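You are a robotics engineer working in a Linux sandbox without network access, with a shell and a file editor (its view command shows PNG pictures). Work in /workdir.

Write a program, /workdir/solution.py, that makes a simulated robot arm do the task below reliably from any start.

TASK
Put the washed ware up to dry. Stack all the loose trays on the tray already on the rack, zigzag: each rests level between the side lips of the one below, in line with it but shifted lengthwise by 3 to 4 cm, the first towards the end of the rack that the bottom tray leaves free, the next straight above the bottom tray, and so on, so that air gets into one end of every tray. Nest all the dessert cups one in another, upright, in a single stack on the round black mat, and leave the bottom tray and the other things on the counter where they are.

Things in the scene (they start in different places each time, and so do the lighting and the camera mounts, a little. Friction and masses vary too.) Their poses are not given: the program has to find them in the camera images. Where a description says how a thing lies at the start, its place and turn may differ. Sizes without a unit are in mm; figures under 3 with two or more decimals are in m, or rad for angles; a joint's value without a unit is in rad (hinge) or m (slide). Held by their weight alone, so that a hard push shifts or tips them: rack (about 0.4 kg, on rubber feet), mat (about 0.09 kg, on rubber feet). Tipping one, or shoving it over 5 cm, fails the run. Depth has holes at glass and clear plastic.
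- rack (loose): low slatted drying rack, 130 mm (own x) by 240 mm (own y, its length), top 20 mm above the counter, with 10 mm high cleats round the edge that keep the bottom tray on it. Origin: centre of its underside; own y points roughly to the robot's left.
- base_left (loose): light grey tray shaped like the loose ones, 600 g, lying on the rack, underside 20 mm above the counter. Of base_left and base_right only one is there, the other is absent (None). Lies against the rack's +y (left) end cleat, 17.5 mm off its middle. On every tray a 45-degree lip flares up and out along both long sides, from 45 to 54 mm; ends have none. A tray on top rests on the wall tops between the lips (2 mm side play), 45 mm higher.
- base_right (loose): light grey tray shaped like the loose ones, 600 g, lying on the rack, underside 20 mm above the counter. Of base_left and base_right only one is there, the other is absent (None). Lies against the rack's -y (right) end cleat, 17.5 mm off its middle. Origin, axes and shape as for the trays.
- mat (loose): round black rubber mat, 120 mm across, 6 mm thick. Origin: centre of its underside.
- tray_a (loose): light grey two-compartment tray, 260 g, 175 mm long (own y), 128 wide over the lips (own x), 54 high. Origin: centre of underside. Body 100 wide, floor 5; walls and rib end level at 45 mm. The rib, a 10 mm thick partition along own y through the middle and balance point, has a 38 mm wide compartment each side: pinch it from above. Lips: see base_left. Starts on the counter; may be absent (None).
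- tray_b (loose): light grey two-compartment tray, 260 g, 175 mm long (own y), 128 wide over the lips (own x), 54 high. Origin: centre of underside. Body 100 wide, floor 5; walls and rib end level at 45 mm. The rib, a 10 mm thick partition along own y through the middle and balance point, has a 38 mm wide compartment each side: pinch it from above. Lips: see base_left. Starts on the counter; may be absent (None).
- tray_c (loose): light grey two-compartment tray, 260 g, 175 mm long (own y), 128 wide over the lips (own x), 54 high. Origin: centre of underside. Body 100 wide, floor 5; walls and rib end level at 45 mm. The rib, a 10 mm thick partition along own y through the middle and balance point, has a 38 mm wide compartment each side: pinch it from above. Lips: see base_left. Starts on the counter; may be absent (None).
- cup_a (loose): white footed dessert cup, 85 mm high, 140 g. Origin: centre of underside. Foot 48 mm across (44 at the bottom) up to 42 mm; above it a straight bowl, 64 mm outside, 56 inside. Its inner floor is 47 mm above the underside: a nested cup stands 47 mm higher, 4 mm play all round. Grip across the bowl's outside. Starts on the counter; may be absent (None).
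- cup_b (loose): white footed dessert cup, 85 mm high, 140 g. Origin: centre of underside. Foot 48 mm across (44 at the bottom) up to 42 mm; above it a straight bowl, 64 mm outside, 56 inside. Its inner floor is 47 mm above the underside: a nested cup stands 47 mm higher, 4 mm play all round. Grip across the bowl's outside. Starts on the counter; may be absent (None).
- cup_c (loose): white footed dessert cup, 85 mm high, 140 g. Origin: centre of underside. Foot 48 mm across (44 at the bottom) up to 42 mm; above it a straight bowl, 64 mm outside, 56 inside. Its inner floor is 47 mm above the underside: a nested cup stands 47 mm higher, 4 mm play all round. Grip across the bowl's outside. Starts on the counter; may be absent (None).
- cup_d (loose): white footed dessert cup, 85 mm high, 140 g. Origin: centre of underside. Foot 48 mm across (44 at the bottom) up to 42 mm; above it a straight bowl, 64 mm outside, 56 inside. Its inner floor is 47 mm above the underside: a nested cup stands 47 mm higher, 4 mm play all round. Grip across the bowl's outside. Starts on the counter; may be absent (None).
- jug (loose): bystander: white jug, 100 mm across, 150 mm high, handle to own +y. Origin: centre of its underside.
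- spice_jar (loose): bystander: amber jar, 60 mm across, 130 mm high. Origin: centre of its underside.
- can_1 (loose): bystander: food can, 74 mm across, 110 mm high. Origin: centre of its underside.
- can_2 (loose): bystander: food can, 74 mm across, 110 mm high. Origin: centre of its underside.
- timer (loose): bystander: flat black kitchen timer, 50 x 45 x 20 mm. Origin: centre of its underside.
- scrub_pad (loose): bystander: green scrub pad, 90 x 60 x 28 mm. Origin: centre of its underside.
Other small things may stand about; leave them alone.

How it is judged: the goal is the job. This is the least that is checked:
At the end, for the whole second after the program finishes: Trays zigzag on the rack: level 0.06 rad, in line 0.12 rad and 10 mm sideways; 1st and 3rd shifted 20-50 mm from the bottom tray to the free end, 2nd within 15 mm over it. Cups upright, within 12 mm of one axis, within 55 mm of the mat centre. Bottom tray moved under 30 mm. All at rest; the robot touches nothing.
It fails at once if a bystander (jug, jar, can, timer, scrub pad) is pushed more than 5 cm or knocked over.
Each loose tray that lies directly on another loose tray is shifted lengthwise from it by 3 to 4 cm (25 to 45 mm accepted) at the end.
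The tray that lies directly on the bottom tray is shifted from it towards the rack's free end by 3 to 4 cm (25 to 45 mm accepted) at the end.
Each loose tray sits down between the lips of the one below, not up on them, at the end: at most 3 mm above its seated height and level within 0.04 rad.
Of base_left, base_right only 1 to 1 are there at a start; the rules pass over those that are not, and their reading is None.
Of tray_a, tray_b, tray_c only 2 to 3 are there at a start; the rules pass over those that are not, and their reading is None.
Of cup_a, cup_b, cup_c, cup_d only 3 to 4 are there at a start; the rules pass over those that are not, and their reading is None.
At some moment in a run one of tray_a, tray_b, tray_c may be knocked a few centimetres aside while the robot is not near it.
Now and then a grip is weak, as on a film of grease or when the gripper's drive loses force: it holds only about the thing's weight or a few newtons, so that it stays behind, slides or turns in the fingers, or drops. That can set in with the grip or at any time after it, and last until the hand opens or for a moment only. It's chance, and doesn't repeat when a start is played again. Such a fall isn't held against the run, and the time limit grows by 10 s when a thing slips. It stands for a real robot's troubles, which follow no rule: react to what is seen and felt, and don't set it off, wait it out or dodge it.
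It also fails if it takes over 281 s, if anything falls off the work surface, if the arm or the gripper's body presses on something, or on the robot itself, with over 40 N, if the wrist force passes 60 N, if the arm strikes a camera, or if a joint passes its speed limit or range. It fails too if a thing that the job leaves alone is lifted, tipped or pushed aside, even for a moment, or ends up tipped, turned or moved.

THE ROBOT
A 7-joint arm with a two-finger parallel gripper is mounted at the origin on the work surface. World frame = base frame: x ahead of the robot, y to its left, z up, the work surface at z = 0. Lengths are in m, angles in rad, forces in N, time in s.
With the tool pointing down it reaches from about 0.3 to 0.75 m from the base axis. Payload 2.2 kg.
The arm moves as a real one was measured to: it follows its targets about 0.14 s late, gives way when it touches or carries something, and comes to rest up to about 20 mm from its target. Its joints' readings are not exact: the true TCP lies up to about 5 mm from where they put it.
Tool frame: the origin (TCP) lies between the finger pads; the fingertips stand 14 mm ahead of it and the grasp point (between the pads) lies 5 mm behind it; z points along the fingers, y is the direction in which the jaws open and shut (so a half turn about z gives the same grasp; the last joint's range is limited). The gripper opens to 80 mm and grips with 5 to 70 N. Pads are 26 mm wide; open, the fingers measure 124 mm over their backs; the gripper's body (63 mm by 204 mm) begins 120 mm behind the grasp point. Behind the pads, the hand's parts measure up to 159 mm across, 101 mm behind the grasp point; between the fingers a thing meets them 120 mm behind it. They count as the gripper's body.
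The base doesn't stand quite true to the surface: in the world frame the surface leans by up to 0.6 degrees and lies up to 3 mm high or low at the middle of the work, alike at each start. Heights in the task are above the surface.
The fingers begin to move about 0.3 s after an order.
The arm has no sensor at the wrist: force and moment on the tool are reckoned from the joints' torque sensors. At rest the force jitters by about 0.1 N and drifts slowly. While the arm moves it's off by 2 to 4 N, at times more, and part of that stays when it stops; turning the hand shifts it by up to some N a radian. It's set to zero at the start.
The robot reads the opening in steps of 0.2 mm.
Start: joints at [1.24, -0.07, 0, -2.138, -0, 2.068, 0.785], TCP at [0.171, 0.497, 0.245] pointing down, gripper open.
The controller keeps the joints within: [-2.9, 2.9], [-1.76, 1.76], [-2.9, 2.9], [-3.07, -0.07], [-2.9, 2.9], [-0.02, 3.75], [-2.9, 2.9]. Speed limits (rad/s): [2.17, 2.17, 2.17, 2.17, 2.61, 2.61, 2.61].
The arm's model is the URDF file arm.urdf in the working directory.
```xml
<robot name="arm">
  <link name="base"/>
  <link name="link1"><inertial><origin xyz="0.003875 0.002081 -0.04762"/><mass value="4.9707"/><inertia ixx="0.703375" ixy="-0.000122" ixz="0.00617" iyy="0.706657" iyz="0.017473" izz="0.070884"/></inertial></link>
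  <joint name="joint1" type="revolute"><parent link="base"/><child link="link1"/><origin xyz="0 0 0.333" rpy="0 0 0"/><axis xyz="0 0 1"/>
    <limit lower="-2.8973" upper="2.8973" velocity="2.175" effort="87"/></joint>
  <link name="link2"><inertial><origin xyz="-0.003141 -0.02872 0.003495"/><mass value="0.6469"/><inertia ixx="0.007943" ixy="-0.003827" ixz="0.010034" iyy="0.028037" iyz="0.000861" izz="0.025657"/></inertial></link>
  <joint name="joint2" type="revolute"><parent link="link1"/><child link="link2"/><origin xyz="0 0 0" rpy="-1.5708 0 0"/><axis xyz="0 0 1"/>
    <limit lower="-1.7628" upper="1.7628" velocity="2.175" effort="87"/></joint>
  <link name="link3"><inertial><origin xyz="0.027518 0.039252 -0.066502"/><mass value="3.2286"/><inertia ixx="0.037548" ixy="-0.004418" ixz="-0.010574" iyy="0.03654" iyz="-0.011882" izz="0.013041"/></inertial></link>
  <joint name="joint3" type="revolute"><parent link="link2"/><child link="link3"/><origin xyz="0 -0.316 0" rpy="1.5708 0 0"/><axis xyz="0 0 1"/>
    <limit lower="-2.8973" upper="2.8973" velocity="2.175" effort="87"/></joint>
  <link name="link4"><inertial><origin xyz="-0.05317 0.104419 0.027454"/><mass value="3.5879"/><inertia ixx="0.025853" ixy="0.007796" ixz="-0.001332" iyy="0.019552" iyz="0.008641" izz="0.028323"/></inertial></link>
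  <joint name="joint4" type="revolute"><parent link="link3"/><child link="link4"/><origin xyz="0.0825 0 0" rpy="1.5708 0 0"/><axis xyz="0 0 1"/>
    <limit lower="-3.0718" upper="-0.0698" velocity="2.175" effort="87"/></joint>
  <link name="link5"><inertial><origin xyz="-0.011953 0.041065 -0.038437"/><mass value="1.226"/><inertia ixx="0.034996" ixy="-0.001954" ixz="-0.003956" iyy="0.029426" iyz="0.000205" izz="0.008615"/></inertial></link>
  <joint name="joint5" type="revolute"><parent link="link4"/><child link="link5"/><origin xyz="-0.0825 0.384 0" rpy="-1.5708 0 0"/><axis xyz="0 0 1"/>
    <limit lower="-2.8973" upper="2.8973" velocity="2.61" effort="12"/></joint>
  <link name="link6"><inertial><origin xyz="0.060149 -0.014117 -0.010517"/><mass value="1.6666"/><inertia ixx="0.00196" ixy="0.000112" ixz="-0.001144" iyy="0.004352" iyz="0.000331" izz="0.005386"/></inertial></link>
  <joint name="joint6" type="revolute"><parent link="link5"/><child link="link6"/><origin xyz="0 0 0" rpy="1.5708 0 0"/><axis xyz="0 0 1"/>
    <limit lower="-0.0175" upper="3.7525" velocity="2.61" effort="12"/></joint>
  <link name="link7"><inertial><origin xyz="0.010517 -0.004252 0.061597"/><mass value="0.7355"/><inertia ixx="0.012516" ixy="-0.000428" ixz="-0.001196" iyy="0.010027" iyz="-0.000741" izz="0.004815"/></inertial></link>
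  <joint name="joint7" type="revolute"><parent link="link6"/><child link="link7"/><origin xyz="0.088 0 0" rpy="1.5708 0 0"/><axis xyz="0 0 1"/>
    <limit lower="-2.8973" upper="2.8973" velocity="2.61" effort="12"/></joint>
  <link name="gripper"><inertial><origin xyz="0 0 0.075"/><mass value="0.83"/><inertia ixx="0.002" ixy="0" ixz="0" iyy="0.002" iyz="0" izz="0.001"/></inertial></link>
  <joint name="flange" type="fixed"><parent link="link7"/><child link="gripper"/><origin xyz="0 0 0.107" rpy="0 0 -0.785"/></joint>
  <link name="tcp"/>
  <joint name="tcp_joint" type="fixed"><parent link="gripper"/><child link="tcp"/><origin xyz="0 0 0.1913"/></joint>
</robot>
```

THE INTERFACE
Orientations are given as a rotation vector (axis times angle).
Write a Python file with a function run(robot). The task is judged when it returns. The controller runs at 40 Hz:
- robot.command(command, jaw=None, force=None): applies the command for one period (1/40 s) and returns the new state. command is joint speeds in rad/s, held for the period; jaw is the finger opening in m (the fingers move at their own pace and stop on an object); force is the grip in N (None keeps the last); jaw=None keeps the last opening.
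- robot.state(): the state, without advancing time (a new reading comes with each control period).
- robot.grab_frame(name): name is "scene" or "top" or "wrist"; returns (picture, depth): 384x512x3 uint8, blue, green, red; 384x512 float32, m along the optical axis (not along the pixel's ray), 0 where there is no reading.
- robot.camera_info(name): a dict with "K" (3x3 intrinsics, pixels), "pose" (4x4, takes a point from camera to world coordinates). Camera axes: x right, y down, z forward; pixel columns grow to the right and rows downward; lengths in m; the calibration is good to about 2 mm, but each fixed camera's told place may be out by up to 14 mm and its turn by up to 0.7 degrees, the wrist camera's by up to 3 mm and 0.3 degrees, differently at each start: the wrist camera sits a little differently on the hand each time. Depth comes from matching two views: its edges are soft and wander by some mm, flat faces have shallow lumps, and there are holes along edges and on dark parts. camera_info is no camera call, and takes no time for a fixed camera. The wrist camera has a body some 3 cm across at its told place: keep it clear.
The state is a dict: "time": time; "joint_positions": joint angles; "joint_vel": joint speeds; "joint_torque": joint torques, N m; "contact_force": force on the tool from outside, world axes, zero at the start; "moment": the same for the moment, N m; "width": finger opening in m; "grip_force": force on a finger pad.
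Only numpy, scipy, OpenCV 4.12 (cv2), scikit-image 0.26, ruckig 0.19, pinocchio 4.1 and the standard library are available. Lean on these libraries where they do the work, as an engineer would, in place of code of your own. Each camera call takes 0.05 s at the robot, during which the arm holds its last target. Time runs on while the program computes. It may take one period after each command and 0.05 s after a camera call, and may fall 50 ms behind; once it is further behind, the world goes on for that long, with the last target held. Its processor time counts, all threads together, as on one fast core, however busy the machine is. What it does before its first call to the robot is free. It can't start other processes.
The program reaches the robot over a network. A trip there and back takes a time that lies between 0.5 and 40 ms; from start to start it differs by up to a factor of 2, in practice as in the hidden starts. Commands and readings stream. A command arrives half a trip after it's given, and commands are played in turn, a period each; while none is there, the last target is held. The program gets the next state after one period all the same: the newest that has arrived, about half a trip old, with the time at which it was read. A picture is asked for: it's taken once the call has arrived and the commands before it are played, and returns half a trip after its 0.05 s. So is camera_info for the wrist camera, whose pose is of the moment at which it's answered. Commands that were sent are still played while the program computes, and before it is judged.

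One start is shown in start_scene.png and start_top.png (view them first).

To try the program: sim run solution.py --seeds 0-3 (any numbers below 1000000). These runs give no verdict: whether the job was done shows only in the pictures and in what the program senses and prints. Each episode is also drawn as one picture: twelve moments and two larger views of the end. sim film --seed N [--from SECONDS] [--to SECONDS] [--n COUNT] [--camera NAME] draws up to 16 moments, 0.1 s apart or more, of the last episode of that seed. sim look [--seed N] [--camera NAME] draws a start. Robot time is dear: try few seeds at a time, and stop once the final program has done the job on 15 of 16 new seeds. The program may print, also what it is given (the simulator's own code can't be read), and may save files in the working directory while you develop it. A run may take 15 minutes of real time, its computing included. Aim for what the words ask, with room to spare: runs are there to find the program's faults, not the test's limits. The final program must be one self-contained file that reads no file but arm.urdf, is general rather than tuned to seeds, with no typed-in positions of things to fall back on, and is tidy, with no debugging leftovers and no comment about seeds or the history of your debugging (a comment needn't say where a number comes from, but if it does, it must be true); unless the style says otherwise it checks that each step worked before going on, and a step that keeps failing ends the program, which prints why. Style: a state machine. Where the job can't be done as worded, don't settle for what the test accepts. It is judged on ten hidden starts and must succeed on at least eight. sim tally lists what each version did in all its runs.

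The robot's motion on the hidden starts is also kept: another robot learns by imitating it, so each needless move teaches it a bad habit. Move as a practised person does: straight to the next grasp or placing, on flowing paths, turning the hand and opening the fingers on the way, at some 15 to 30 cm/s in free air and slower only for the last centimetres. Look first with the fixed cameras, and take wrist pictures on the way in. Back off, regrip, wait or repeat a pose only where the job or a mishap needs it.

View /workdir/start_scene.png

View /workdir/start_top.png

```bash
cd /workdir; ls -la; sim --help; sim run --help; sim look --help; sim film --help; nproc; python3 --version
```

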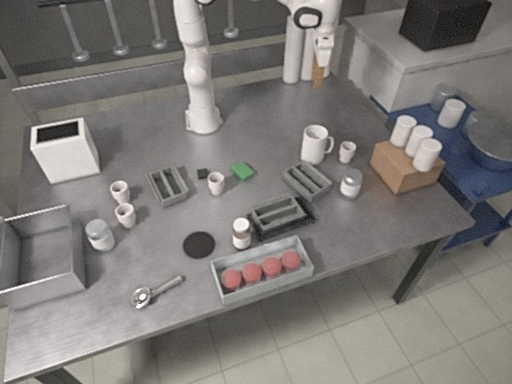

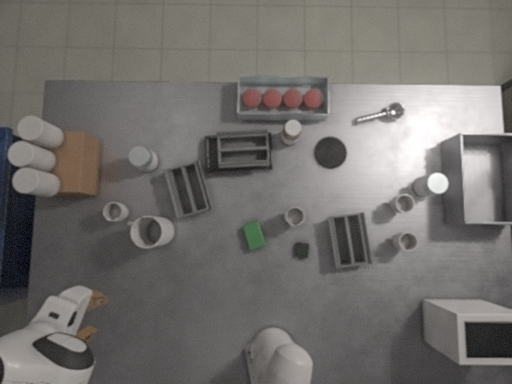

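```text
total 548
drwxr-xr-x  3 agent agent   4096 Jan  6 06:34 .
drwxr-xr-x 23 root  root    4096 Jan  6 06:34 ..
-rw-r--r--  1 agent agent   3568 Jan  1  1970 arm.urdf
drwxr-xr-x  2 agent agent   4096 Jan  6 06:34 pics
-rw-r--r--  1 agent agent 294473 Jan  1  1970 start_scene.png
-rw-r--r--  1 agent agent 248740 Jan  1  1970 start_top.png
usage: sim [-h] {run,look,film,tally} ...

positional arguments:
  {run,look,film,tally}

options:
  -h, --help            show this help message and exit
usage: sim run [-h] [--seeds SEEDS] [--film] program

positional arguments:
  program

options:
  -h, --help     show this help message and exit
  --seeds SEEDS
  --film
usage: sim look [-h] [--seed SEED] [--camera CAMERA]

options:
  -h, --help       show this help message and exit
  --seed SEED
  --camera CAMERA
usage: sim film [-h] [--seed SEED] [--from START] [--to STOP] [--n N]
                [--camera CAMERA]

options:
  -h, --help       show this help message and exit
  --seed SEED
  --from START
  --to STOP
  --n N
  --camera CAMERA
4
Python 3.13.15
```

```bash
cd /workdir; mkdir -p data; cat > grab.py <<'E'
import numpy as np, pickle, os, time
def run(robot):
    out={}
    s=robot.state(); print(s)
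    for n in ("top","scene","wrist"):
        out[n]=[robot.grab_frame(n) for _ in range(3)]
        out[n+"_info"]=robot.camera_info(n)
        print(n,out[n+"_info"], robot.state()["time"])
    out["state"]=robot.state()
    pickle.dump(out,open("data/g_%d.pkl"%(time.time()*1000),"wb"))
    print(os.getcwd(), [a for a in dir(robot) if not a.startswith('_')])
E
time sim run grab.py --seeds 0-1; ls data pics; cat arm.urdf | head -5
```

```text
seed 0: ran (1.86 s, 0.05 s of it while the program computed)
  peaks (forces smoothed over 0.04 s; joint_speed as a share of its limit): {'wrist_N': 0.04, 'joint_speed': 0.0}
  printed:
    {'time': 0.0, 'joint_positions': array([ 1.23999851e+00, -7.03045270e-02, -1.81156449e-05, -2.13921391e+00,
           -3.46325860e-07,  2.06779438e+00,  7.85002707e-01]), 'joint_vel': array([-0.00372344, -0.00162083, -0.00297876, -0.00025684,  0.00183391,
            0.00613019,  0.0005072 ]), 'joint_torque': array([  0.14205117, -27.98118576,   0.10048013,  22.79533967,
             0.55897233,   2.43686991,  -0.06269413]), 'contact_force': array([0., 0., 0.]), 'moment': array([-0.00165816, -0.00107256, -0.00249413]), 'grip_force': 0.0, 'width': 0.080472}
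    top {'K': array([[331.42608183,   0.        , 256.89219289],
           [  0.        , 331.42608183, 191.64532197],
           [  0.        ,   0.        ,   1.        ]]), 'pose': array([[ 0.00535   , -0.9917275 ,  0.12824953,  0.40525637],
           [-0.9999818 , -0.00494796,  0.00345325,  0.0546302 ],
           [-0.00279011, -0.12826567, -0.99173592,  1.19943283],
           [ 0.        ,  0.        ,  0.        ,  1.        ]])} 0.2167
    scene {'K': array([[367.2231395 ,   0.        , 255.03151524],
           [  0.        , 367.2231395 , 191.8360953 ],
           [  0.        ,   0.        ,   1.        ]]), 'pose': array([[ 0.35237529,  0.69181093, -0.63026128,  1.48149729],
           [ 0.93576398, -0.25087296,  0.24780746, -0.31156958],
           [ 0.0133204 , -0.67709703, -0.73577318,  1.15263598],
           [ 0.        ,  0.        ,  0.        ,  1.        ]])} 0.3833
    wrist {'K': array([[298.7009182 ,   0.        , 259.39511928],
           [  0.        , 298.7009182 , 195.35000058],
           [  0.        ,   0.        ,   1.        ]]), 'pose': array([[ 9.45852026e-01, -3.12917837e-01, -8.62923645e-02,
             2.10555437e-01],
           [-3.24596687e-01, -9.12604888e-01, -2.48574556e-01,
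             5.64549562e-01],
           [-9.67421189e-04,  2.63124963e-01, -9.64761275e-01,
             4.14802720e-01],
           [ 0.00000000e+00,  0.00000000e+00,  0.00000000e+00,
             1.00000000e+00]])} 0.5583
    /workdir ['MotionError', 'camera_info', 'command', 'grab_frame', 'state']
seed 1: ran (1.83 s)
  peaks (forces smoothed over 0.04 s; joint_speed as a share of its limit): {'wrist_N': 0.04, 'joint_speed': 0.0}
  printed:
    {'time': 0.0, 'joint_positions': array([ 1.24000028e+00, -7.03029048e-02, -2.05841807e-05, -2.13921567e+00,
            1.53700385e-07,  2.06779906e+00,  7.84999208e-01]), 'joint_vel': array([-0.00317605, -0.00023065,  0.00416305,  0.00298151,  0.0023038 ,
            0.00328879,  0.00157965]), 'joint_torque': array([  0.14337898, -27.97130556,   0.1052299 ,  22.80710095,
             0.56777348,   2.4406646 ,  -0.06284882]), 'contact_force': array([0., 0., 0.]), 'moment': array([ 0.00246123, -0.00563119,  0.00166604]), 'grip_force': 0.0, 'width': 0.080472}
    top {'K': array([[331.42608183,   0.        , 256.89219289],
           [  0.        , 331.42608183, 191.64532197],
           [  0.        ,   0.        ,   1.        ]]), 'pose': array([[ 0.0144415 , -0.99100436,  0.13304814,  0.39487316],
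           [-0.99972282, -0.01678501, -0.01650916,  0.07837575],
           [ 0.01859386, -0.13277284, -0.99097207,  1.17495204],
           [ 0.        ,  0.        ,  0.        ,  1.        ]])} 0.175
    scene {'K': array([[367.2231395 ,   0.        , 255.03151524],
           [  0.        , 367.2231395 , 191.8360953 ],
           [  0.        ,   0.        ,   1.        ]]), 'pose': array([[ 0.35956602,  0.70675196, -0.60927329,  1.46915385],
           [ 0.93310776, -0.27562988,  0.23095037, -0.28847003],
           [-0.00470929, -0.65155955, -0.75858288,  1.14538271],
           [ 0.        ,  0.        ,  0.        ,  1.        ]])} 0.35
    wrist {'K': array([[298.7009182 ,   0.        , 259.39511928],
           [  0.        , 298.7009182 , 195.35000058],
           [  0.        ,   0.        ,   1.        ]]), 'pose': array([[ 9.45852129e-01, -3.12917539e-01, -8.62923125e-02,
             2.10552624e-01],
           [-3.24596386e-01, -9.12604999e-01, -2.48574540e-01,
             5.64550902e-01],
           [-9.67462626e-04,  2.63124930e-01, -9.64761284e-01,
             4.14802161e-01],
           [ 0.00000000e+00,  0.00000000e+00,  0.00000000e+00,
             1.00000000e+00]])} 0.5333
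    /workdir ['MotionError', 'camera_info', 'command', 'grab_frame', 'state']
2 run
data:
g_1799217309357.pkl
g_1799217310733.pkl

pics:
<robot name="arm">
  <link name="base"/>
  <link name="link1"><inertial><origin xyz="0.003875 0.002081 -0.04762"/><mass value="4.9707"/><inertia ixx="0.703375" ixy="-0.000122" ixz="0.00617" iyy="0.706657" iyz="0.017473" izz="0.070884"/></inertial></link>
  <joint name="joint1" type="revolute"><parent link="base"/><child link="link1"/><origin xyz="0 0 0.333" rpy="0 0 0"/><axis xyz="0 0 1"/>
    <limit lower="-2.8973" upper="2.8973" velocity="2.175" effort="87"/></joint>

real	0m32.034s
user	0m0.065s
sys	0m0.234s
```

```bash
cd /workdir; sed -i 's/print(s)//; /print/d' grab.py; time sim run grab.py --seeds 2-11 | grep -c ran; ls data pics; cat > v.py <<'E'
import numpy as np, pickle, glob, cv2
fs=sorted(glob.glob('data/g_*.pkl'))
ims=[];ims2=[]
for f in fs:
    d=pickle.load(open(f,'rb')); ims.append(d['top'][0][0]); ims2.append(d['scene'][0][0])
cv2.imwrite('t.png',np.vstack([np.hstack(ims[i*3:i*3+3]) for i in range(4)]))
cv2.imwrite('s.png',np.vstack([np.hstack(ims2[i*3:i*3+3]) for i in range(4)]))
d=pickle.load(open(fs[0],'rb'))
def cloud(dep,info):
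    K=info['K'];T=info['pose'];v,u=np.mgrid[:384,:512]
    P=np.stack([(u-K[0,2])/K[0,0]*dep,(v-K[1,2])/K[1,1]*dep,dep],-1)
    return P@T[:3,:3].T+T[:3,3]
o=[]
for n in ('top','scene','wrist'):
    im,dep=d[n][0]; P=cloud(dep,d[n+'_info'])
    c=cv2.applyColorMap(np.clip((P[...,2]+.02)/.14*255,0,255).astype('u1'),cv2.COLORMAP_TURBO); c[dep==0]=0
    o.append(cv2.resize(np.hstack([im,c]),None,fx=1.8,fy=1.8,interpolation=cv2.INTER_NEAREST))
    dd=d[n][1][1]; m=(dd>0)&(dep>0); print(n,np.median(abs(dd-dep)[m]))
cv2.imwrite('d.png',np.vstack(o))
E
python3 v.py
```

View /workdir/t.png

View /workdir/d.png

```text
10
data:
g_1799217309357.pkl
g_1799217310733.pkl
g_1799217346158.pkl
g_1799217347984.pkl
g_1799217348126.pkl
g_1799217348353.pkl
g_1799217363342.pkl
g_1799217365290.pkl
g_1799217366278.pkl
g_1799217368532.pkl
g_1799217375450.pkl
g_1799217376918.pkl

pics:
top 0.002897501
scene 0.004875958
wrist 0.0007753074

real	0m49.040s
user	0m0.066s
sys	0m0.034s
```

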